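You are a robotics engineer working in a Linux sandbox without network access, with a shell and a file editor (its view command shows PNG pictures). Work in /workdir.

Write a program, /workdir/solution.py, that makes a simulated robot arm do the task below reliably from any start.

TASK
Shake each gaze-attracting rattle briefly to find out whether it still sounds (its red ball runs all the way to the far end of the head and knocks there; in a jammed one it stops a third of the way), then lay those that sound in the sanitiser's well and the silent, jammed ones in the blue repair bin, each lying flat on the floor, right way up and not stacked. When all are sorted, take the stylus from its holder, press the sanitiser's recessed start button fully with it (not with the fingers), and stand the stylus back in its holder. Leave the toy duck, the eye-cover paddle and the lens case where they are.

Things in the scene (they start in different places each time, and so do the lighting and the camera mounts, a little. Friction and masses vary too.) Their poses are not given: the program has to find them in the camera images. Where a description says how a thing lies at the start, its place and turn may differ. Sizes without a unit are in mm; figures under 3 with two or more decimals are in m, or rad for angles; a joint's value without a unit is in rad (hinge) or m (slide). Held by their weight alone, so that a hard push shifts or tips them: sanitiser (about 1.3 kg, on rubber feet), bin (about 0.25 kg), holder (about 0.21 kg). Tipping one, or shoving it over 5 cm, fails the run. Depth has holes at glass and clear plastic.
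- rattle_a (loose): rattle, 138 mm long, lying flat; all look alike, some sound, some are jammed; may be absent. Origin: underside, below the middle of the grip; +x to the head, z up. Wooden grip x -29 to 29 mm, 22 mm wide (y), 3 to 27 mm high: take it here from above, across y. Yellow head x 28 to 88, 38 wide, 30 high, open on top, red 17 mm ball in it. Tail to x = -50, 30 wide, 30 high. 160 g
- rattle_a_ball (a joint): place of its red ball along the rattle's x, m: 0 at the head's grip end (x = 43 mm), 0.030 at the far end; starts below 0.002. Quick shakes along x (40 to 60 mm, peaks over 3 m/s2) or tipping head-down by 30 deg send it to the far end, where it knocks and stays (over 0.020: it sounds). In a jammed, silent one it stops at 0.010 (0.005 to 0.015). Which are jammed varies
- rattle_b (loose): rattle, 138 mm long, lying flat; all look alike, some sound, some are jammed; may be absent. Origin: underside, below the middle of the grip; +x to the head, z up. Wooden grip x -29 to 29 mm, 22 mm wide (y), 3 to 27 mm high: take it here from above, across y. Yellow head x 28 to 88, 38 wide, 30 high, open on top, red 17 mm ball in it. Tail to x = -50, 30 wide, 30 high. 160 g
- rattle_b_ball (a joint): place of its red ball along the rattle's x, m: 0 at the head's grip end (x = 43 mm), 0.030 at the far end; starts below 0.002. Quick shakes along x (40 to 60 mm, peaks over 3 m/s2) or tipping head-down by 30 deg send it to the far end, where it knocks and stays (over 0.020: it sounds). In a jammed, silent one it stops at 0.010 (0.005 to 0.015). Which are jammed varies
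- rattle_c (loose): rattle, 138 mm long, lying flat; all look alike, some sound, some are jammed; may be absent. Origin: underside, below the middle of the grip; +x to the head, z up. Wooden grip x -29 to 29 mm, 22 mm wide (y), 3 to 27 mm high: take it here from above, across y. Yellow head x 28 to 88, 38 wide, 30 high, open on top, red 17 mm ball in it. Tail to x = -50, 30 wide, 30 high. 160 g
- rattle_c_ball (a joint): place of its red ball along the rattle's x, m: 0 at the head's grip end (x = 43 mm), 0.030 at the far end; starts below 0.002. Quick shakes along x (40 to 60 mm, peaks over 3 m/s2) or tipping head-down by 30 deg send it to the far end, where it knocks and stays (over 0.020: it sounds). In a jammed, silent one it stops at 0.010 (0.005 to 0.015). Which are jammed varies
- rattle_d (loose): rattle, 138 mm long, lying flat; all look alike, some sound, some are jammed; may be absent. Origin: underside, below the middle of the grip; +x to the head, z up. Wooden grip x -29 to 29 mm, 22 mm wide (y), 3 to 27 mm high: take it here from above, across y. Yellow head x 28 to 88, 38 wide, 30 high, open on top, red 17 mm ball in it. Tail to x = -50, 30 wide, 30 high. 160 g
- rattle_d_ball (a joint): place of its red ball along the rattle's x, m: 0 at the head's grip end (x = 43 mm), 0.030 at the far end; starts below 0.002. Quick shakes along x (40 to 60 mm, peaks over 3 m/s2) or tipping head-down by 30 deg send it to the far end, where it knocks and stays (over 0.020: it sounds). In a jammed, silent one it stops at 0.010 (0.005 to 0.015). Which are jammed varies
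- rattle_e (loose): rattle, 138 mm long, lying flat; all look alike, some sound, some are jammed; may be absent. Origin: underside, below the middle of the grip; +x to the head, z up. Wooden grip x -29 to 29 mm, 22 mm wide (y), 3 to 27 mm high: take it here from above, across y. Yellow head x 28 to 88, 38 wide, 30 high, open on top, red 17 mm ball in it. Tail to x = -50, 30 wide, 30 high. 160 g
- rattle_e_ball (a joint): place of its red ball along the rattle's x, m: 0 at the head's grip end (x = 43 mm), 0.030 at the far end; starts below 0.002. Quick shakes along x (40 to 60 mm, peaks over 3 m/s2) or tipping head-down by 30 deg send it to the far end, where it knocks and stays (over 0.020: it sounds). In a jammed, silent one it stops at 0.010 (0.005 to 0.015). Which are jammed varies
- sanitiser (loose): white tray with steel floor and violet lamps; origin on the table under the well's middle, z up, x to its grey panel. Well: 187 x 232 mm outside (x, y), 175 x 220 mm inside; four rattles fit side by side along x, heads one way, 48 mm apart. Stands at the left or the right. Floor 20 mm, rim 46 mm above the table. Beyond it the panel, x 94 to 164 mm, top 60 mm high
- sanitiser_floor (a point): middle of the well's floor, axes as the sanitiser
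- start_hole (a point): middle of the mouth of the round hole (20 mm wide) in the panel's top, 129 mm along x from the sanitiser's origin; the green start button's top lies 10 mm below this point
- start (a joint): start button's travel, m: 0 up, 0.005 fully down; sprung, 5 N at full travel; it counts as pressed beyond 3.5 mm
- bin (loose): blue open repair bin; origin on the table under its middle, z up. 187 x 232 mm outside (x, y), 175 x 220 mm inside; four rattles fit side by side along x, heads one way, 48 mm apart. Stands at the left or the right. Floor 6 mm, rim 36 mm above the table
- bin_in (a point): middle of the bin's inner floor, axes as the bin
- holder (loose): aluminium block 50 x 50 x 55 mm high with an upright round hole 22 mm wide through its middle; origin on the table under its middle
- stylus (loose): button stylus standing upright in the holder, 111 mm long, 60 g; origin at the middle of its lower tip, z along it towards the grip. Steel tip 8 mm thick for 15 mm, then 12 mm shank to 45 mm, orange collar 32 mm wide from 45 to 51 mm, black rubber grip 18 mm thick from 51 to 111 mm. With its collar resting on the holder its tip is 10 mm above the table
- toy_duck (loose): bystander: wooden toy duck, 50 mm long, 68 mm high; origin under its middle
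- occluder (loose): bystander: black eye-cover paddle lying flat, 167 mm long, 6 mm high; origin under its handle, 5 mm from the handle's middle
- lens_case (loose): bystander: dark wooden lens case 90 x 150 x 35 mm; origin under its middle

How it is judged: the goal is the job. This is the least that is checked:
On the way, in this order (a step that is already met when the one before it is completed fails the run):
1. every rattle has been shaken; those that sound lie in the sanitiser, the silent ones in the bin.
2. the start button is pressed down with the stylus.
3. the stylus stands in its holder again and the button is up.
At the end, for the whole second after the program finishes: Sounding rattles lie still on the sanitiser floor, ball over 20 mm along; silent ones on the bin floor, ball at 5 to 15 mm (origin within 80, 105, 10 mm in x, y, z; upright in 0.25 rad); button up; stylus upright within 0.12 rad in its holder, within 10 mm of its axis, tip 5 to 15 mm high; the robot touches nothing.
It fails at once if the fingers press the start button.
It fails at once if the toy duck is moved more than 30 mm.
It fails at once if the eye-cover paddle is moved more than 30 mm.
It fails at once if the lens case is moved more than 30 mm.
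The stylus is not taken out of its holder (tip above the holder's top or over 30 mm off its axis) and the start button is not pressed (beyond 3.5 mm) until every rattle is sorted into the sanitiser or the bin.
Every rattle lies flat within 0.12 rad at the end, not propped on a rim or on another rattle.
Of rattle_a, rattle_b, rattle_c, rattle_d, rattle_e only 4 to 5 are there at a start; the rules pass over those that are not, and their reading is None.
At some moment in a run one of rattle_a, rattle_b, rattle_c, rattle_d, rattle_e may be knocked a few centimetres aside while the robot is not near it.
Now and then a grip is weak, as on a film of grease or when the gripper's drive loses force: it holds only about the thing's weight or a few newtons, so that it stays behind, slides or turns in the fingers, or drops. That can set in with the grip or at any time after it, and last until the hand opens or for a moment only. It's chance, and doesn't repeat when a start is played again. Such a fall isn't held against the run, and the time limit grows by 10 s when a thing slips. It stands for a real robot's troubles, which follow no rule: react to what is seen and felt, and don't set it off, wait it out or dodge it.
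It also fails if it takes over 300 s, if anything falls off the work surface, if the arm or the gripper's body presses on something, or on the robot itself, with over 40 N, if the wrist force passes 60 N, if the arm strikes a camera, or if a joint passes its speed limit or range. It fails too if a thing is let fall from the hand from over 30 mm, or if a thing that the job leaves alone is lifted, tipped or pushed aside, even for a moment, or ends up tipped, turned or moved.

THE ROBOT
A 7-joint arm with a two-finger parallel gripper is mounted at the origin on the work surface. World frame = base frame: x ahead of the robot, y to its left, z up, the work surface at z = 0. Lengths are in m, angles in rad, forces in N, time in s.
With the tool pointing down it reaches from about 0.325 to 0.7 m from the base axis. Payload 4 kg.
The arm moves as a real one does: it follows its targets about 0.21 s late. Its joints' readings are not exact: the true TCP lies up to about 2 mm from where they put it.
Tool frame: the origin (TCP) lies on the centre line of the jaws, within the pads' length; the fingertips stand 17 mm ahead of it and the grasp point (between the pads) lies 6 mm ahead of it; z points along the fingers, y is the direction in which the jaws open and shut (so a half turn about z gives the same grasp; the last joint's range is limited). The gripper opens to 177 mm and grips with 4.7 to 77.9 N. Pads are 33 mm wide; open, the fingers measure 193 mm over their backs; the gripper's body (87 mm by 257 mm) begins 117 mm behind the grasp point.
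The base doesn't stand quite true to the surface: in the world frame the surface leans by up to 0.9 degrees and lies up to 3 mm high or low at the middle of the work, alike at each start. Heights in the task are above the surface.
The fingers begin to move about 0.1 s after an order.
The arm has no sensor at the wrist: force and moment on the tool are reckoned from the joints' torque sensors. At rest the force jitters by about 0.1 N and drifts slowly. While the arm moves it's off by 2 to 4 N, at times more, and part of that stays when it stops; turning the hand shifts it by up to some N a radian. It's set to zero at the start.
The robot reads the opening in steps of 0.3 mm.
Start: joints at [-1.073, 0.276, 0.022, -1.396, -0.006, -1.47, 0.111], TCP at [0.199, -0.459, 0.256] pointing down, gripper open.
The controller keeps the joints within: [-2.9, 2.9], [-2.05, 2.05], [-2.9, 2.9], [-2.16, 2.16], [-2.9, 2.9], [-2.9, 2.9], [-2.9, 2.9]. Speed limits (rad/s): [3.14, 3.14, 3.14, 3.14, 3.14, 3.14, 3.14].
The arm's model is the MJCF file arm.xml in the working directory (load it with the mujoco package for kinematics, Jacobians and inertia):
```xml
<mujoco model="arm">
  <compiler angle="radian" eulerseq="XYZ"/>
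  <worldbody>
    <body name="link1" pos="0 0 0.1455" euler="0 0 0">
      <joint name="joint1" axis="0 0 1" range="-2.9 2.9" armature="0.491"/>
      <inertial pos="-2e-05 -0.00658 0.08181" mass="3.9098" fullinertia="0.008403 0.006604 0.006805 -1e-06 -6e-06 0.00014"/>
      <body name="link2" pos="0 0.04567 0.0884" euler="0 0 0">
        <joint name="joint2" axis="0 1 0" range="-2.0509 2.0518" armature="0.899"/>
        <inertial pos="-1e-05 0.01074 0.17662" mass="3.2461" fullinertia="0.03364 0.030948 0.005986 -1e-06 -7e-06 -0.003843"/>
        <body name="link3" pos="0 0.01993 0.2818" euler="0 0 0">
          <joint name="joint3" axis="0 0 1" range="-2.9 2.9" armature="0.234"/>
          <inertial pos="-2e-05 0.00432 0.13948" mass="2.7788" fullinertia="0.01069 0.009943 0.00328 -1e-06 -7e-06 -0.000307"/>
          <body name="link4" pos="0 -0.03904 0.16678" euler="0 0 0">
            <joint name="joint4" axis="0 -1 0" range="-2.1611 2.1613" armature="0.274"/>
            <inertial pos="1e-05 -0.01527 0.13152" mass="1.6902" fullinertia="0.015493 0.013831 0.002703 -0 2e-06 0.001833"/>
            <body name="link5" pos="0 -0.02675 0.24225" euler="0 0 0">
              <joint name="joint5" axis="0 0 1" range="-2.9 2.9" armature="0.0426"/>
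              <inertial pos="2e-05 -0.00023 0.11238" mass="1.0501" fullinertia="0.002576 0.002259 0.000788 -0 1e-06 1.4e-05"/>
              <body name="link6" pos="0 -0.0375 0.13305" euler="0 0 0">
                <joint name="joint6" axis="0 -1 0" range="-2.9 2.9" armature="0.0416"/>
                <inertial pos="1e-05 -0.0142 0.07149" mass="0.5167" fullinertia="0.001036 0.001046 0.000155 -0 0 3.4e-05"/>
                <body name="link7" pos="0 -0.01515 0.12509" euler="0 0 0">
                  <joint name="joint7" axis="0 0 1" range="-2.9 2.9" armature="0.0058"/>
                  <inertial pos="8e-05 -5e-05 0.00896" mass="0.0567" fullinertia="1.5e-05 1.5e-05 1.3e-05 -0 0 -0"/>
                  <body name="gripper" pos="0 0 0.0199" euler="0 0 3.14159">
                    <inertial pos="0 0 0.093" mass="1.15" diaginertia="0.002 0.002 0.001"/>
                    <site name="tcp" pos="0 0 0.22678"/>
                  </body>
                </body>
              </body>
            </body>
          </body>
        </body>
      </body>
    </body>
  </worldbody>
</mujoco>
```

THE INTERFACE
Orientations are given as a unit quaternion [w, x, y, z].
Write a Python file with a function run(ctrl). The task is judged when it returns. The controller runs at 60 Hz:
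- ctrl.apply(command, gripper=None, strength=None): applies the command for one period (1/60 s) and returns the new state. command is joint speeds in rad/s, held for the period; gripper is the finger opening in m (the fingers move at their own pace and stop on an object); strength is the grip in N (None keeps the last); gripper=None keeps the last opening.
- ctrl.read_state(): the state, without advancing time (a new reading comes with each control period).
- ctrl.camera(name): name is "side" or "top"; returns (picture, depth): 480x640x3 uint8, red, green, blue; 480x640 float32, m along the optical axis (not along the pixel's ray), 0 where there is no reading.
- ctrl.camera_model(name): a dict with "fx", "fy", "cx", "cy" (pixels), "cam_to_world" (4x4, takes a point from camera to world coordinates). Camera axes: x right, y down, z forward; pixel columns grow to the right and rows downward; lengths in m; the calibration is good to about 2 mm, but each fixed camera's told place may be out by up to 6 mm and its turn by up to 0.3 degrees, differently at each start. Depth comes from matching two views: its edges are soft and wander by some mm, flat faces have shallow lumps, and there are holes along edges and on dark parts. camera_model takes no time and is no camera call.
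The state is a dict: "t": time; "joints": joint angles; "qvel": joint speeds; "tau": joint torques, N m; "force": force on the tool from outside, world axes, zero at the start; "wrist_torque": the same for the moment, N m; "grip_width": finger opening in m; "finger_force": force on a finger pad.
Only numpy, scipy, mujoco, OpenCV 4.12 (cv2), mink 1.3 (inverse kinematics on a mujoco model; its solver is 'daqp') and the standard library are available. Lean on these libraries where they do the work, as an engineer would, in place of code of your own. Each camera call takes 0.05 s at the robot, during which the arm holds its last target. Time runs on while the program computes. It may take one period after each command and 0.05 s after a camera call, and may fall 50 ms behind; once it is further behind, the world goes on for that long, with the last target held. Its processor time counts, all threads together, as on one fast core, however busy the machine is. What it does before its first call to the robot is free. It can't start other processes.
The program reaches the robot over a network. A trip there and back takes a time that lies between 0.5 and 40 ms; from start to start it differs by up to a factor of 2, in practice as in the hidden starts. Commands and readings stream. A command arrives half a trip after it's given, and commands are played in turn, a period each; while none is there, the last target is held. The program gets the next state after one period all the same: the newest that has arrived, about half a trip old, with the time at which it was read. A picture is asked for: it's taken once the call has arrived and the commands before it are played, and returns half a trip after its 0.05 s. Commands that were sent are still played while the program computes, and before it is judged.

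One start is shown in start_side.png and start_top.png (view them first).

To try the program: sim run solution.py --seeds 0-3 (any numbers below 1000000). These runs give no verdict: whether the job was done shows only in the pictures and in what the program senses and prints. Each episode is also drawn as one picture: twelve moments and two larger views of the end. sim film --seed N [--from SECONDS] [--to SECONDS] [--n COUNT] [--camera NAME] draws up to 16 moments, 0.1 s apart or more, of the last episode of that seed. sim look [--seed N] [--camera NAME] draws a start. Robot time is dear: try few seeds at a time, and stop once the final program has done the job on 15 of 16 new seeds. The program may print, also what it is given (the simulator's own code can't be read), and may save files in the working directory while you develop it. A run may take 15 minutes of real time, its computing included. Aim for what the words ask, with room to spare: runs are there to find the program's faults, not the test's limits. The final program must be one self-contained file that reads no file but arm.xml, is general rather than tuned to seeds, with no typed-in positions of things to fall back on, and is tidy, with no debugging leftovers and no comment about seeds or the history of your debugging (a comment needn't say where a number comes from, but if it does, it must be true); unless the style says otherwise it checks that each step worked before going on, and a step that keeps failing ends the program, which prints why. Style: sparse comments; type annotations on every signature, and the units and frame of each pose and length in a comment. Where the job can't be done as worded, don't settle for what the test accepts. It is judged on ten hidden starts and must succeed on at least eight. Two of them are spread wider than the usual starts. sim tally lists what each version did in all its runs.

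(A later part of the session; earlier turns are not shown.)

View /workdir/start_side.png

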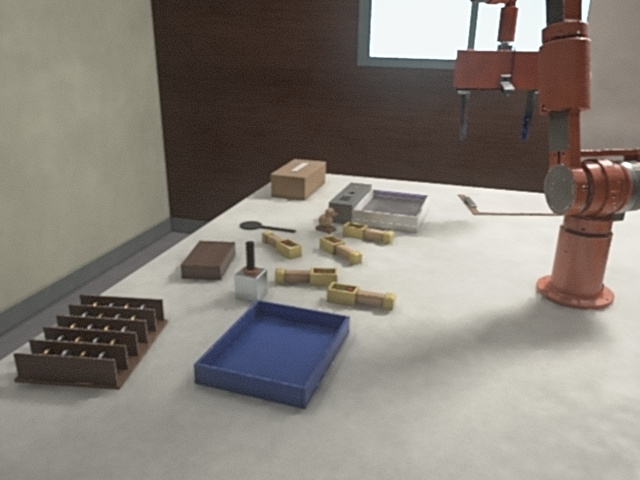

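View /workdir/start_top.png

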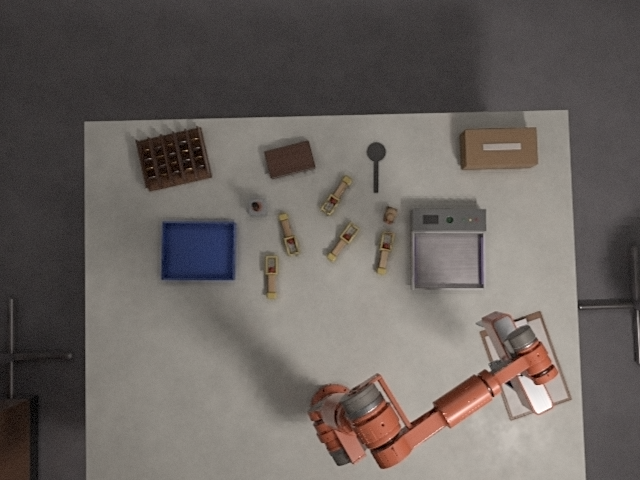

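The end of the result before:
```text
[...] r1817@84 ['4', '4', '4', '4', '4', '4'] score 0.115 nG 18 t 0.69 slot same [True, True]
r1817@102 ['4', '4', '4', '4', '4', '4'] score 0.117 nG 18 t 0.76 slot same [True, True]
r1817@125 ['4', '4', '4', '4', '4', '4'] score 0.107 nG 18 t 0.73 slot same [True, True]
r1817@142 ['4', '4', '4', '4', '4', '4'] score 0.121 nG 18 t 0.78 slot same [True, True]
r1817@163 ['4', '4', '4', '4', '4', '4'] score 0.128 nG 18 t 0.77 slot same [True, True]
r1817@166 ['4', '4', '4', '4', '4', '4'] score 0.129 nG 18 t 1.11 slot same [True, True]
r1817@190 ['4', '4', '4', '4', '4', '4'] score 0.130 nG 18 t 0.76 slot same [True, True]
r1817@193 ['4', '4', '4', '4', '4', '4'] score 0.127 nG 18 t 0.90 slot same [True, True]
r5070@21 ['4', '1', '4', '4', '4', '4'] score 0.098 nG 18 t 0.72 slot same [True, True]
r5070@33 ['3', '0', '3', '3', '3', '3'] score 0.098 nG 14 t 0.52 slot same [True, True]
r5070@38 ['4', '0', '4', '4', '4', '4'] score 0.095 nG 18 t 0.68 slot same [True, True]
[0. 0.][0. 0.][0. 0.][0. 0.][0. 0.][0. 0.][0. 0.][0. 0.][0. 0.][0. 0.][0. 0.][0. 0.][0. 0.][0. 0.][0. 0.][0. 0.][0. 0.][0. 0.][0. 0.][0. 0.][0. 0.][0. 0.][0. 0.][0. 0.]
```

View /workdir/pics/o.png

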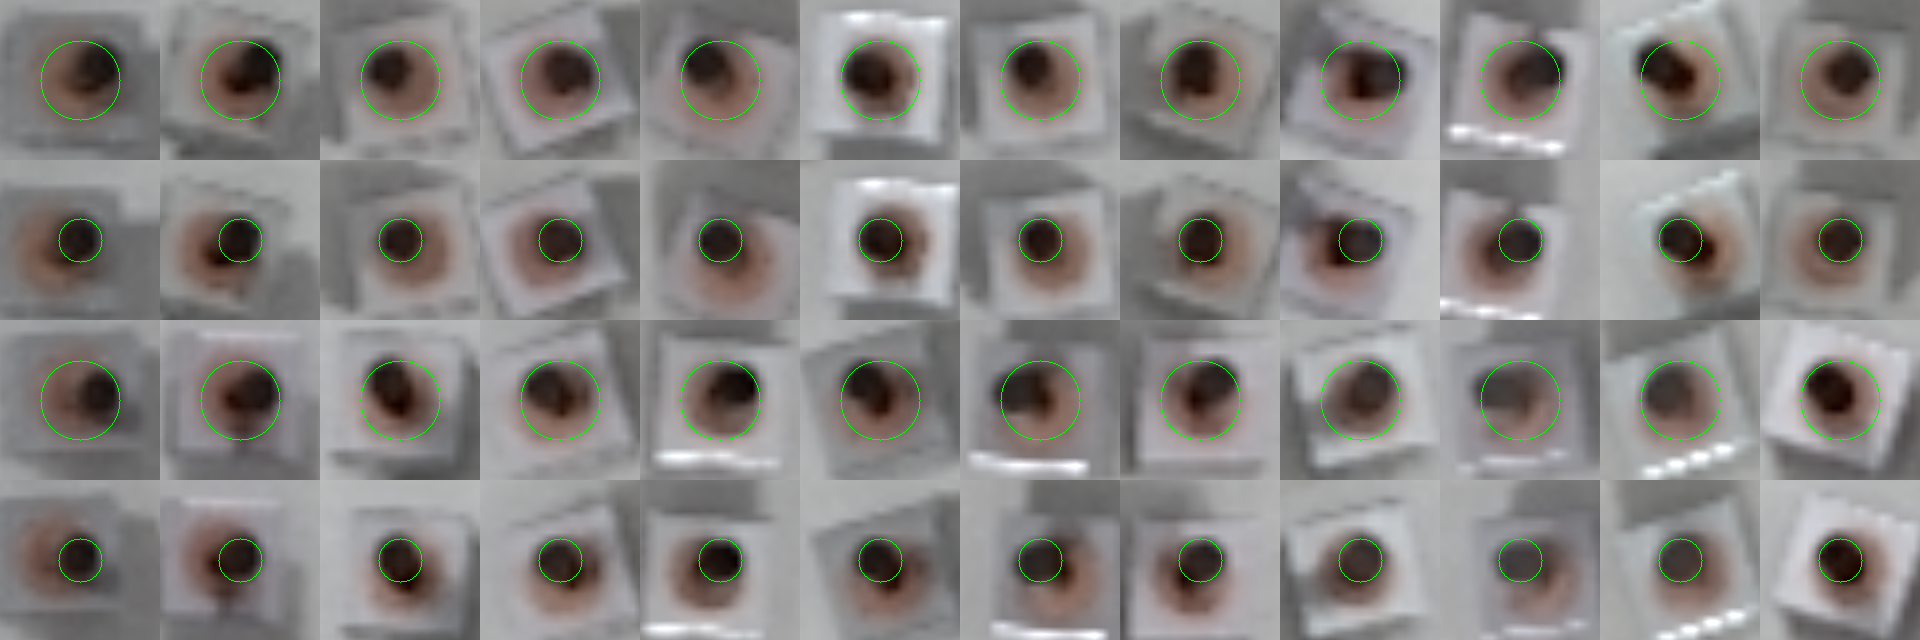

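```bash
cd /workdir && cat solution.py | sed -n 1,620p
```

```bash
cd /workdir && cat solution.py | sed -n 620,1200p; cat dev/t4.py
```

```text
"""Shake and sort the rattles, then start the sanitiser with the stylus.

Lengths are in m, angles in rad, forces in N and times in s. Places and poses are in the table
frame unless a comment says otherwise: the base frame, leant and lifted so that the surface is z = 0.
A hand pose is [x, y, z, yaw, pitch]: the point between the fingertips, the heading of the tool's x
and the turn about the jaws' axis (0: fingers straight down; positive: the tool's x dips).
A flat pose is [x, y, yaw] of a thing's own frame.
"""
from dataclasses import dataclass
from typing import Any

import cv2
import mink
import mujoco
import numpy as np
from scipy.interpolate import CubicSpline
from scipy.optimize import least_squares
from scipy.spatial.transform import Rotation
from scipy.special import ndtr

Array = np.ndarray
Box = tuple[float, float, float]  # x from, x to, half width in y; m, in the thing's own frame

DT = 1 / 60  # s
LEAD = 0.12  # s, offsets the smoothing part of the arm's lag
JOINT_SPEED = 1.7  # rad/s, peak in ordinary moves
FINGERTIP = 0.017  # m, along the tool's z from the TCP
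PAD_HALF = 0.0165  # m, along the tool's x
FINGER_THICK = 0.008  # m, along the tool's y
SAFE_Z = 0.15  # m, fingertip height that clears everything on the table
REACH = (0.38, 0.72)  # m from the base axis, comfortable with the fingers down

FEWEST_RATTLES = 4
HEAD: Box = (0.028, 0.088, 0.019)
CAVITY: Box = (0.032, 0.084, 0.015)
GRIP: Box = (-0.029, 0.028, 0.011)
TAIL: Box = (-0.050, -0.029, 0.015)
RATTLE: Box = (-0.050, 0.088, 0.019)
MIDDLE = 0.019  # m along the rattle's x, halfway between its ends
BALL_HOME = 0.043  # m along the rattle's x
GRASP_Z = 0.007  # m, fingertips above the rattle's underside
RELEASE = 0.036  # m, opening that lets go of a rattle and fits between its neighbours
TEST_GAP = 0.016  # m, under a rattle while it is shaken
WELL: Box = (-0.0875, 0.0875, 0.110)
SLOTS = (0.024, -0.024, 0.072, -0.072)  # m along a tray's y
PANEL_Z = 0.060  # m
HOLE_X = 0.129  # m along the sanitiser's x
BUTTON_Z = 0.050  # m, top of the button when it is up
BUTTON_TRAVEL = 0.005  # m
HOLDER_Z = 0.055  # m
STOWED_Z = 0.010  # m, the stylus's tip in the holder
STYLUS_GRASP = 0.054  # m from the tip: fingertips just above the collar, which then backs up a press
STYLUS_WIDTHS = (0.014, 0.022)  # m, openings that mean its rubber grip is held
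STYLUS_GRIP = 0.081  # m from the tip to the middle of the rubber grip
STYLUS_CARRY_Z = 0.175  # m, fingertips; clear of the panel even if the stylus has slid down
LYING_STYLUS: Box = (-0.081, 0.030, 0.016)  # about the middle of its grip, x away from the tip
LYING_Z = 0.0125  # m, middle of the grip of a stylus that rests on its collar and its grip's end
LYING_SLOPE = 0.116  # rad, its tip up
SEARCH = 0.006 * np.array([[0, 0], [1, 0], [-1, 0], [0, 1], [0, -1], [2, 0], [-2, 0]])  # m, tries round a hole

BLUR = 0.005  # m, of colour in the top camera's pictures
BALL_BLUR = 0.007  # m
CELL = 0.002  # m, cell of the maps; rows run along x, columns along y
MAP_ORIGIN = np.array([-0.1, -0.75])  # m
MAP_SHAPE = (480, 750)
MAP_XY = MAP_ORIGIN + CELL * np.moveaxis(np.indices(MAP_SHAPE), 0, -1)  # m
MAP_RADIUS = np.linalg.norm(MAP_XY, axis=-1)  # m from the base axis
MAP_AZIMUTH = np.arctan2(MAP_XY[..., 1], MAP_XY[..., 0])


class Setback(Exception):
    """A step went wrong in a way that another try may mend."""


class Failure(Exception):
    """The job cannot go on."""


# ---------------------------------------------------------------- geometry

def wrap(angle: Any) -> Any:
    return (angle + np.pi) % (2 * np.pi) - np.pi


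def to_table(flat: Array, points: Any) -> Array:
    """Points (..., 2) in m, from the frame of a flat pose to the table frame."""
    c, s = np.cos(flat[2]), np.sin(flat[2])
    return np.asarray(points) @ np.array([[c, s], [-s, c]]) + flat[:2]


def to_local(flat: Array, points: Any) -> Array:
    """Points (..., 2) in m, from the table frame to the frame of a flat pose."""
    c, s = np.cos(flat[2]), np.sin(flat[2])
    return (np.asarray(points) - flat[:2]) @ np.array([[c, -s], [s, c]])


def inside(points: Array, box: Box, margin: float = 0.0) -> Array:
    """Which points (m, the box's frame) lie in the box grown by margin (m)."""
    x, y = points[..., 0], points[..., 1]
    return (x >= box[0] - margin) & (x <= box[1] + margin) & (np.abs(y) <= box[2] + margin)


def box_points(box: Box, margin: float = 0.0, step: float = 0.005) -> Array:
    """A grid of points (m, the box's frame) that fills the box grown by margin (m)."""
    spans = ((box[0] - margin, box[1] + margin), (-box[2] - margin, box[2] + margin))
    axes = [np.linspace(a, b, int(np.ceil((b - a) / step)) + 1) for a, b in spans]
    return np.stack(np.meshgrid(*axes), -1).reshape(-1, 2)


def lookup(grid: Array, points: Array) -> Array:
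    """Values of a map at points (..., 2) in m."""
    cell = np.clip(np.rint((points - MAP_ORIGIN) / CELL).astype(int), 0, np.array(MAP_SHAPE) - 1)
    return grid[cell[..., 0], cell[..., 1]]


def best_place(merit: Array, allowed: Array) -> Array:
    """The allowed place (m) on the map with the most merit."""
    return MAP_XY[allowed][merit[allowed].argmax()]


def transform(matrix: Array, points: Array) -> Array:
    return points @ matrix[:3, :3].T + matrix[:3, 3]


def hand_pose(flat: Array, z: float, pitch: float = 0.0) -> Array:
    """Hand pose over a flat pose, at height z (m)."""
    return np.array([flat[0], flat[1], z, flat[2], pitch])


def hand_pose_round_base(place: Array, z: float, turn: float, pitch: float = 0.0) -> Array:
    """Hand pose at a place (m) and height (m), its x turned by turn from straight away from the base."""
    return np.r_[place, z, np.arctan2(place[1], place[0]) + turn, pitch]


def hand_rotation(pose: Array) -> Array:
    return Rotation.from_euler("ZYX", [pose[3], pose[4], np.pi]).as_matrix()


def at_height(pose: Array, z: float) -> Array:
    """The same hand pose at height z (m)."""
    return np.r_[pose[:2], z, pose[3:]]


def sweep(start: Array, goal: Array, bulge: float = 0.0) -> Array:
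    """Hand poses along an arc round the base, pushed outwards by bulge (m) in its middle."""
    ends = []
    for pose in (start, goal):
        azimuth = np.arctan2(pose[1], pose[0])
        ends.append([np.hypot(*pose[:2]), azimuth, pose[2], pose[3] - azimuth, pose[4]])
    seam = np.interp(ends[1][0], [0.4, 0.6], [-0.09, 0.1])  # where turning the other way round gets easier
    ends[1][3] = wrap(ends[1][3] - seam) + seam
    radius, azimuth, z, turn, pitch = np.linspace(*ends, 25).T
    limits = min(REACH[0], radius.min()), max(REACH[1], radius.max())
    radius = np.clip(radius + bulge * np.sin(np.linspace(0, np.pi, 25)), *limits)
    return np.c_[radius * np.cos(azimuth), radius * np.sin(azimuth), z, azimuth + turn, pitch]


def plane_frame(plane: Array) -> Array:
    """4x4 from a frame lying on the plane z = a x + b y + c (m, base frame) to the base frame."""
    frame = np.eye(4)
    frame[:3, :3] = Rotation.from_rotvec([plane[1], -plane[0], 0.0]).as_matrix()
    frame[2, 3] = plane[2]
    return frame


# ---------------------------------------------------------------- arm

class Arm:
    """Moves the hand through poses in the table frame and watches force and grip on the way."""

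    def __init__(self, ctrl: Any, model: mujoco.MjModel) -> None:
        self.ctrl = ctrl
        self.config = mink.Configuration(model)
        self.hand_task = mink.FrameTask("tcp", "site", position_cost=1.0, orientation_cost=0.3)
        self.elbow_task = mink.PostureTask(model, cost=[0, 0, 0.002, 0, 0, 0, 0])
        self.elbow_task.set_target(np.zeros(7))
        self.limits = [mink.ConfigurationLimit(model, min_distance_from_limits=0.03)]
        self.bounds = model.jnt_range[:, 1] - 0.01  # rad
        self.table_to_base = np.eye(4)
        self.state = ctrl.read_state()
        self.q = np.array(self.state["joints"])  # where the arm is meant to be
        self.sent = self.q.copy()  # the controller's target, which leads self.q
        self.opening: float | None = None  # m
        self.strength: float | None = None  # N
        self.held_width: float | None = None  # m, opening when the held thing was gripped

    def pose(self, q: Array | None = None) -> Array:
        """Hand pose at the joint angles q, by default the intended ones; its yaw is not wrapped."""
        q = self.q if q is None else q
        self.config.update(q)
        tcp = self.config.get_transform_frame_to_world("tcp", "site").as_matrix()
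        tcp = np.linalg.solve(self.table_to_base, tcp)
        rough_yaw = q[0] + q[2] - q[6]
        yaw = rough_yaw + wrap(np.arctan2(tcp[0, 1], -tcp[1, 1]) - rough_yaw)
        pitch = np.arctan2(-tcp[2, 0], -tcp[2, 2])
        return np.r_[tcp[:3, 3] + FINGERTIP * tcp[:3, 2], yaw, pitch]

    def measured_pose(self) -> Array:
        return self.pose(self.state["joints"])

    def solve(self, pose: Array, seed: Array) -> Array:
        """Joint angles near seed for a hand pose; the elbow swings out only when a joint runs out."""
        tcp = np.eye(4)
        tcp[:3, :3] = hand_rotation(pose)
        tcp[:3, 3] = pose[:3] - FINGERTIP * tcp[:3, 2]
        self.hand_task.set_target(mink.SE3.from_matrix(self.table_to_base @ tcp))
        self.config.update(seed)
        for _ in range(40):
            step = mink.solve_ik(self.config, [self.hand_task, self.elbow_task], 1.0, "daqp",
                                 damping=5e-7, limits=self.limits)
            size = np.abs(step).max()
            self.config.integrate_inplace(step, min(1.0, 0.2 / max(size, 1e-9)))
            if size < 1e-3:
                break
        error = self.hand_task.compute_error(self.config)
        jump = np.abs(self.config.q - seed).max()
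        if np.linalg.norm(error[:3]) > 0.002 or np.linalg.norm(error[3:]) > 0.03 or jump > 0.8:
            raise Setback(f"the hand cannot reach {pose.round(3)}")
        return self.config.q.copy()

    def plan(self, poses: Array) -> Array:
        """Joint path from the present angles along hand poses that begin at the present one."""
        path = [self.q]
        for pose in poses[1:]:
            path.append(self.solve(pose, path[-1]))
        return np.array(path)

    def step(self, q: Array) -> None:
        target = np.clip(q + LEAD * (q - self.q) / DT, -self.bounds, self.bounds)
        speed = np.clip((target - self.sent) / DT, -2.8, 2.8)
        self.state = self.ctrl.apply(speed, gripper=self.opening, strength=self.strength)
        self.sent = self.sent + speed * DT
        self.q = q

    def wait(self, seconds: float) -> None:
        for _ in range(round(seconds / DT)):
            self.step(self.q)

    def settle(self) -> None:
        goal = self.pose()[:3]
        for _ in range(30):
            self.step(self.q)
            if np.linalg.norm(self.measured_pose()[:3] - goal) < 0.001 and np.abs(self.state["qvel"]).max() < 0.03:
                break

    def resync(self) -> None:
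        """Takes the readings of the freely resting arm as the controller's target."""
        self.wait(0.6)
        self.q = np.array(self.state["joints"])
        self.sent = self.q.copy()

    def check_grip(self) -> None:
        if self.held_width is not None and self.state["grip_width"] < self.held_width - 0.008:
            raise Setback("the thing slipped out of the fingers")

    def is_firm(self) -> bool:
        return self.state["finger_force"] > 0.6 * self.strength

    def check_firm(self) -> None:
        if not self.is_firm():
            raise Setback("the grip is weak")

    def play(self, targets: Array) -> None:
        """Sends one joint target a period; brakes if the held thing is lost."""
        for q in targets:
            before = self.q
            self.step(q)
            try:
                self.check_grip()
            except Setback:
                for share in np.linspace(1, 0, 12):
                    self.step(self.q + share * (q - before))
                raise

    def follow(self, poses: Array, speed: float = 0.6, accel: float = 1.5) -> None:
        """Moves from rest to rest along hand poses, within speed (m/s) and accel (m/s2)."""
        path = self.plan(poses)
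        lengths = np.linalg.norm(np.diff(poses[:, :3], axis=0), axis=1)
        turns = np.abs(np.diff(path, axis=0)).max(axis=1)
        knots = np.r_[0, np.cumsum(np.maximum(lengths / speed, turns / JOINT_SPEED) + 1e-6)]
        duration = max(np.pi / 2 * knots[-1], np.sqrt(2 * np.pi * lengths.sum() / accel),
                       np.sqrt(turns.sum()), 0.2)
        u = np.linspace(0, 1, int(duration / DT) + 2)[1:]
        progress = 0.5 * (u - np.sin(2 * np.pi * u) / (2 * np.pi)) + 0.25 * (1 - np.cos(np.pi * u))
        self.play(CubicSpline(knots / knots[-1], path)(progress))

    def line(self, goal: Array, speed: float = 0.3, accel: float = 1.2) -> None:
        """Moves straight to a hand pose, within speed (m/s) and accel (m/s2)."""
        start = self.pose()
        goal = np.r_[goal[:3], start[3] + wrap(goal[3] - start[3]), goal[4]]
        self.follow(np.linspace(start, goal, 9), speed, accel)

    def rise(self, z: float) -> None:
        """Lifts the fingertips straight up to at least z (m)."""
        if self.pose()[2] < z - 0.001:
            self.line(at_height(self.pose(), z))

    def travel(self, goal: Array) -> None:
        """Takes the empty hand over everything to a pose at the safe height or above."""
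        self.rise(max(SAFE_Z, goal[2]))
        if abs(self.pose()[4] - goal[4]) > 0.5:
            self.line(np.r_[self.pose()[:4], 0])
        self.follow(sweep(self.pose(), goal), speed=0.9, accel=2.5)

    def feel_down(self, z: float, speed: float, force: float) -> float | None:
        """Lowers the fingertips to z (m) at speed (m/s). Stops on meeting force (N) and then
        returns their height (m)."""
        self.settle()
        start = self.pose()
        path = CubicSpline(np.linspace(0, 1, 5), self.plan(np.linspace(start, at_height(start, z), 5)))
        count = max(int((start[2] - z) / speed / DT), 1)
        pace = np.convolve(np.ones(count), np.ones(8))
        progress = np.r_[np.cumsum(pace) / pace.sum(), np.ones(12)]
        rest = self.state["force"][2]
        pushes = [0.0, 0.0]
        for q in path(progress):
            self.play(q[None])
            pushes.append(self.state["force"][2] - rest)
            rest += np.clip(pushes[-1], -4 * DT, 4 * DT)  # the reckoned force drifts on the move
            if min(pushes[-2:]) > force:
                touch = self.measured_pose()
                self.q = self.solve(at_height(touch, touch[2] + 0.0003), self.q)
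                self.wait(0.25)
                return touch[2]
        return None

    def shake(self, stroke: float = 0.046, rate: float = 2.2, cycles: int = 3) -> None:
        """Shakes along the tool's x by stroke (m, end to end) at rate (Hz)."""
        middle = self.pose()
        offset = stroke / 2 * np.r_[hand_rotation(middle)[:, 0], 0, 0]
< truncated lines 331-339 >
...g (m)."""
        self.held_width, self.opening = None, opening
        for _ in range(90):
            self.step(self.q)
            if abs(self.state["grip_width"] - opening) < 0.002:
                break

    def grip(self, widths: tuple[float, float], strength: float) -> None:
        """Closes with strength (N) on something whose width (m) must lie within widths."""
        self.opening, self.strength = 0.0, strength
        self.wait(0.25)
        for _ in range(20):
            before = self.state["grip_width"]
            self.wait(0.1)
            if abs(self.state["grip_width"] - before) < 0.0004:
                break
        width = self.state["grip_width"]
        if not widths[0] <= width <= widths[1]:
            raise Setback(f"the fingers closed to {width * 1000:.0f} mm")
        self.check_firm()
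        self.held_width = width


# ---------------------------------------------------------------- cameras

class Camera:
    """A fixed camera; to_table starts as the told pose and is corrected on the spot."""

    def __init__(self, ctrl: Any, name: str) -> None:
        self.ctrl, self.name = ctrl, name
        model = ctrl.camera_model(name)
        self.matrix = np.array([[model["fx"], 0, model["cx"]], [0, model["fy"], model["cy"]], [0, 0, 1]])
        self.to_table = np.array(model["cam_to_world"], float)
        rows, columns = np.indices((480, 640))
        self.rays = np.stack([columns, rows, np.ones_like(rows)], -1) @ np.linalg.inv(self.matrix).T
        self.white = np.ones(3, np.float32)

    def shoot(self, count: int) -> tuple[Array, Array]:
        """Mean colour (the table is about 1, 1, 1) and depth (m, 0 in holes) of several pictures."""
        pictures, depths = zip(*(self.ctrl.camera(self.name) for _ in range(count)))
        depths = np.array(depths)
        depth = depths.sum(0) / np.maximum((depths > 0).sum(0), 1)
        return np.mean(pictures, 0, dtype=np.float32) / self.white, depth.astype(np.float32)

    def cloud(self, depth: Array) -> Array:
        """A point (m) for each pixel of a depth picture (m)."""
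        return transform(self.to_table, self.rays * depth[..., None])

    def project(self, points: Array) -> Array:
        """Pixels (column, row) of points (..., 3) in m."""
        image = transform(np.linalg.inv(self.to_table), points) @ self.matrix.T
        return image[..., :2] / image[..., 2:]

    def sample(self, image: Array, points: Array, z: Any) -> Array:
        """The image's values at a grid of points (rows, columns, 2) at height z (m)."""
        pixels = self.project(np.dstack([points, np.broadcast_to(z, points.shape[:2])]))
        return cv2.remap(image, pixels.astype(np.float32), None, cv2.INTER_LINEAR)

    def spot(self, weight: Array, guess: Array, z: float, radius: float) -> Array:
        """Middle (m) of a patch of weight in a picture, at height z (m) and near guess (m)."""
        offsets = np.stack(np.meshgrid(*[np.arange(-radius, radius + 1e-6, 0.001)] * 2), -1)
        for _ in range(4):
            patch = self.sample(weight, guess + offsets, z) * (np.linalg.norm(offsets, axis=-1) < radius)
            patch = np.maximum(patch - 0.4 * patch.max(), 0)
            guess = guess + (offsets * patch[..., None]).sum((0, 1)) / max(patch.sum(), 1e-9)
        return guess

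    def slide(self, points: Array, z: float) -> Array:
        """Where points (..., 3) in m seem to lie on the level plane at z (m)."""
        eye = self.to_table[:3, 3]
        return eye[:2] + (points[..., :2] - eye[:2]) * (eye[2] - z) / (eye[2] - points[..., 2:])

    def level(self, colour: Array, depth: Array) -> Array:
        """Puts the table at z = 0 and makes it white. Returns its plane in the told base frame."""
        points = self.cloud(depth)
        near = (np.abs(points - [0.45, 0, 0]) < [0.35, 0.6, 0.04]).all(-1)
        points, colour = points[near], colour[near]
        design = np.c_[points[:, :2], np.ones(len(points))]
        flat = np.ones(len(points), bool)
        for band in (0.015, 0.010, 0.007, 0.007, 0.007):
            plane = np.linalg.lstsq(design[flat], points[flat, 2], rcond=None)[0]
            flat = np.abs(points[:, 2] - design @ plane) < band
        self.to_table = np.linalg.solve(plane_frame(plane), self.to_table)
        self.white = np.median(colour[flat], axis=0)
        return plane


def chroma(colour: Array) -> Array:
    """Yellowness and redness; both are 0 on anything grey, lit or shaded."""
    red, green, blue = np.moveaxis(colour, -1, 0)
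    return np.stack([2 * green - red - blue, red - green], -1)


def finger_offset(camera: Camera, change: Array, pose: Array, opening: float) -> tuple[Array, float]:
    """How far (m) from their hand pose the tilted fingers show in a picture of what has changed,
    and how well they match."""
    step, search = 0.0005, 50  # m, cells
    flat = pose[[0, 1, 3]]
    local = np.stack(np.meshgrid(np.arange(-0.025, 0.035, step), np.arange(-0.055, 0.055, step),
                                 indexing="ij"), -1)
    template = np.zeros(local.shape[:2], np.float32)
    for side in (-1, 1):
        corners = np.array([[x, side * (opening / 2 + y), z] for x in (-PAD_HALF, PAD_HALF)
                            for y in (0, FINGER_THICK) for z in (-0.1, 0)])
        outline = to_local(flat, camera.slide(corners @ hand_rotation(pose).T + pose[:3], pose[2]))
        cells = np.rint((outline - local[0, 0]) / step).astype(np.int32)
        cv2.fillConvexPoly(template, cv2.convexHull(cells[:, ::-1].copy()), 1.0)
    wide = local[0, 0] + step * (np.moveaxis(np.indices(np.array(template.shape) + 2 * search), 0, -1) - search)
    scores = cv2.matchTemplate(camera.sample(change, to_table(flat, wide), pose[2]),
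                               cv2.GaussianBlur(template, (0, 0), 4), cv2.TM_CCOEFF_NORMED)
    best = np.array(np.unravel_index(scores.argmax(), scores.shape))
    return to_table(flat, (best - search) * step) - flat[:2], float(scores.max())


# ---------------------------------------------------------------- scene

@dataclass
class Tray:
    name: str
    flat: Array  # flat pose of the well's middle
    floor: float  # m


@dataclass
class Rattle:
    flat: Array  # flat pose of its own frame
    ball: float | None  # m along its run; None if no ball shows, as on one that has rolled over
    z: float = 0.0  # m, its underside below the grip
    pitch: float = 0.0  # rad, positive head down
    propped: bool = False
    tray: Tray | None = None

    def body(self) -> Array:
        """Points (m) that fill its outline."""
        return to_table(self.flat, box_points(RATTLE))


def soft_box(points: Array, box: Box) -> Array:
    """Blurred cover by a box at points (m, the box's frame)."""
    x, y = points[..., 0], points[..., 1]
    return ((ndtr((x - box[0]) / BLUR) - ndtr((x - box[1]) / BLUR))
            * (ndtr((y + box[2]) / BLUR) - ndtr((y - box[2]) / BLUR)))


def soft_ball(points: Array, ball: float) -> Array:
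    """Blurred cover at points (m, rattle frame) by the ball (m along its run)."""
    return np.exp(-((points - [BALL_HOME + ball, 0]) ** 2).sum(-1) / (2 * BALL_BLUR ** 2))


def rattle_parts(points: Array) -> tuple[Array, Array, Array]:
    """Blurred cover by yellow, by wood and by the head's cavity at points (m, rattle frame)."""
    cavity = soft_box(points, CAVITY)
    return soft_box(points, HEAD) - cavity + 0.7 * soft_box(points, TAIL), soft_box(points, GRIP), cavity


def fit_rattle(camera: Camera, tint: Array, guess: Array, z: float) -> tuple[Rattle, float]:
    """Fits a rattle whose underside is at z (m) to a chroma picture; also returns the share of the
    picture it explains."""
    local = np.stack(np.meshgrid(np.arange(-0.057, 0.098, 0.003),
                                 np.arange(-0.024, 0.025, 0.003), indexing="ij"), -1)
    points = to_table(guess, local)
    seen = camera.sample(tint, points, z + 0.024).reshape(-1, 2).astype(float)
    points = points.reshape(-1, 2)

    def explain(values: Array) -> tuple[Array, Array]:
        local = to_local(values[:3], points)
        basis = np.stack([soft_ball(local, values[3]), *rattle_parts(local), np.ones(len(local))], -1)
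        tints = np.linalg.solve(basis.T @ basis + 0.02 * np.eye(5), basis.T @ seen)
        return (basis @ tints - seen).ravel(), tints

    starts = [np.r_[guess, ball] for ball in (0.0, 0.01, 0.02, 0.03)]
    start = min(starts, key=lambda values: np.linalg.norm(explain(values)[0]))
    fit = least_squares(lambda values: explain(values)[0], start, x_scale=[1, 1, 15, 1], max_nfev=12, ftol=1e-4)
    error, (red, yellow, wood, *_) = explain(fit.x)
    ball = fit.x[3] if red[1] > 0.09 and -0.006 < fit.x[3] < 0.037 else None
    quality = 1 - (error ** 2).sum() / ((seen - seen.mean(0)) ** 2).sum()
    return Rattle(fit.x[:3], ball, z), quality if yellow[0] > max(0.1, 1.5 * wood[0]) and wood[1] > 0.06 else 0.0


def fit_stylus(camera: Camera, colour: Array, guess: Array) -> Array:
    """Axis (m) of the stylus in its holder, from a fit of its collar and grip to a colour picture."""
    collar_z, top_z = STOWED_Z + 0.051, STOWED_Z + 0.111  # m

    def explain(axis: Array, points: Array, seen: Array) -> Array:
        spine = camera.slide(np.array([[*axis, z] for z in np.linspace(collar_z, top_z, 7)]), collar_z)
        distances = np.linalg.norm(points - spine[:, None], axis=-1)
        grip, top = ndtr((0.009 - distances.min(0)) / 0.002), ndtr((0.009 - distances[-1]) / 0.002)
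        collar = ndtr((0.016 - distances[0]) / 0.002) * (1 - grip)
        basis = np.stack([collar, grip, top, np.ones(len(points))], -1)
        return (basis @ np.linalg.solve(basis.T @ basis + np.diag([0, 0, 2, 0]), basis.T @ seen) - seen).ravel()

    offsets = box_points((-0.022, 0.022, 0.022), step=0.0015)
    for _ in range(3):
        points = guess + offsets[np.linalg.norm(offsets, axis=1) < 0.022]
        seen = camera.sample(colour, points[None], collar_z)[0].astype(float)
        guess = least_squares(explain, guess, args=(points, seen), x_scale=0.002, max_nfev=15).x
    return guess


def blobs(mask: Array) -> list[Array]:
    """Connected parts of a map mask, largest first."""
    count, labels, stats, _ = cv2.connectedComponentsWithStats(mask.astype(np.uint8))
    order = 1 + np.argsort(-stats[1:count, cv2.CC_STAT_AREA])
    return [labels == label for label in order[:40]]


def outline_rectangle(mask: Array) -> tuple[Array, Array]:
    """Flat pose, with x along the shorter side and away from the robot, and size (m) of a map region."""
    contours, _ = cv2.findContours(mask.astype(np.uint8), cv2.RETR_EXTERNAL, cv2.CHAIN_APPROX_NONE)
    edge = MAP_ORIGIN + CELL * max(contours, key=len)[:, 0, ::-1]
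    centre, size, degrees = cv2.minAreaRect(edge.astype(np.float32))
    yaw = wrap(2 * np.radians(degrees + 90 * (size[0] > size[1]))) / 2
    fit = least_squares(lambda values: (np.abs(to_local(values[:3], edge)) - values[3:] / 2).max(-1),
                        np.r_[centre, yaw, sorted(size)], loss="cauchy", f_scale=0.002, max_nfev=20)
    return fit.x[:3], fit.x[3:]


class Scene:
    """One look from above: maps of height and of obstacles, and the things found in them."""

    def __init__(self, camera: Camera, colour: Array, depth: Array) -> None:
        self.camera, self.colour, self.tint = camera, colour, chroma(colour)
        cloud = camera.cloud(cv2.medianBlur(depth, 3))
        self.elevation = (cloud[..., 2] * (depth > 0)).astype(np.float32)  # m, for each pixel
        self.overhead = cv2.dilate((self.elevation > 0.14).astype(np.uint8), np.ones((7, 7))) > 0
        points = cloud[(depth > 0) & ~self.overhead]
        cells = np.rint((points[:, :2] - MAP_ORIGIN) / CELL).astype(int)
        on_map = ((cells >= 0) & (cells < MAP_SHAPE)).all(1)
        height = np.full(MAP_SHAPE, -1, np.float32)
        np.maximum.at(height, tuple(cells[on_map].T), points[on_map, 2])
        height = np.where(height > -1, height, cv2.dilate(height, np.ones((3, 3))))
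        self.height = np.maximum(height, 0)  # m
        dark = self.map(colour, 0.005).max(-1) < 0.40
        self.obstacles = np.maximum(np.where(self.height > 0.012, self.height + 0.004, 0), 0.013 * dark)  # m

    def map(self, image: Array, z: float) -> Array:
        """A picture as a map, true for things at height z (m)."""
        return self.camera.sample(image, MAP_XY, z)

    def find_bin(self) -> Tray | None:
        red, _, blue = np.moveaxis(self.map(self.colour, 0.018), -1, 0)
        for mask in blobs((blue > 1.3 * red) & (blue - red > 0.1))[:3]:
            flat, size = outline_rectangle(mask)
            if np.abs(size - [0.187, 0.232]).max() < 0.025:
                return Tray("bin", flat, 0.006)
        return None

    def find_sanitiser(self) -> tuple[Tray, Array] | None:
        """The sanitiser's well and the middle (m) of its button hole."""
        green = np.maximum(self.colour[..., 1] - self.colour[..., [0, 2]].max(-1), 0)
        panels = cv2.morphologyEx((self.height > 0.048).astype(np.uint8), cv2.MORPH_OPEN, np.ones((9, 9)))
        for mask in blobs(panels)[:8]:
            flat, size = outline_rectangle(mask)
            if not (0.05 < size[0] < 0.095 and 0.2 < size[1] < 0.26):
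                continue
            button = self.camera.spot(green, flat[:2], PANEL_Z - 0.007, 0.018)
            if self.camera.sample(green, button[None, None], PANEL_Z - 0.007)[0, 0] < 0.03:
                continue
            hole = self.camera.spot(np.maximum(self.panel_shade(flat) - self.colour[..., 0], 0), button, PANEL_Z, 0.016)
            well = box_points(WELL, -0.02) - [HOLE_X, 0]
            if lookup(self.height, to_table(flat, -well)).mean() > lookup(self.height, to_table(flat, well)).mean():
                flat[2] += np.pi
            yaw = max(flat[2] + np.arange(-0.12, 0.12, 0.004), key=lambda yaw: self.edge_contrast(np.r_[hole, yaw]))
            return Tray("sanitiser", np.r_[to_table(np.r_[hole, yaw], [-HOLE_X, 0]), yaw], 0.020), hole
        return None

    def edge_contrast(self, hole: Array) -> float:
        """How sharply the sanitiser's long edges show, were its button hole at this flat pose."""
        contrast = 0.0
        strip = np.stack(np.meshgrid(np.arange(-0.008, 0.009, 0.002), np.linspace(-0.11, 0.11, 45)), -1)
        for x, z in ((0.164, PANEL_Z), (0.094, PANEL_Z), (-0.0935, 0.046)):  # m, sanitiser frame
            profile = self.camera.sample(self.colour, to_table(hole, strip + [x - HOLE_X, 0]), z).mean((0, 2))
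            contrast += (np.diff(profile) ** 2).sum()
        return contrast

    def panel_shade(self, flat: Array) -> float:
        """Typical red value of the panel whose middle is at this flat pose."""
        points = to_table(flat, box_points((-0.025, 0.025, 0.025)))
        return float(np.median(self.camera.sample(self.colour, points[None], PANEL_Z)[..., 0]))

    def stylus_in_holder(self) -> Array | None:
        """Axis (m) of the stylus, if it stands in the holder."""
```

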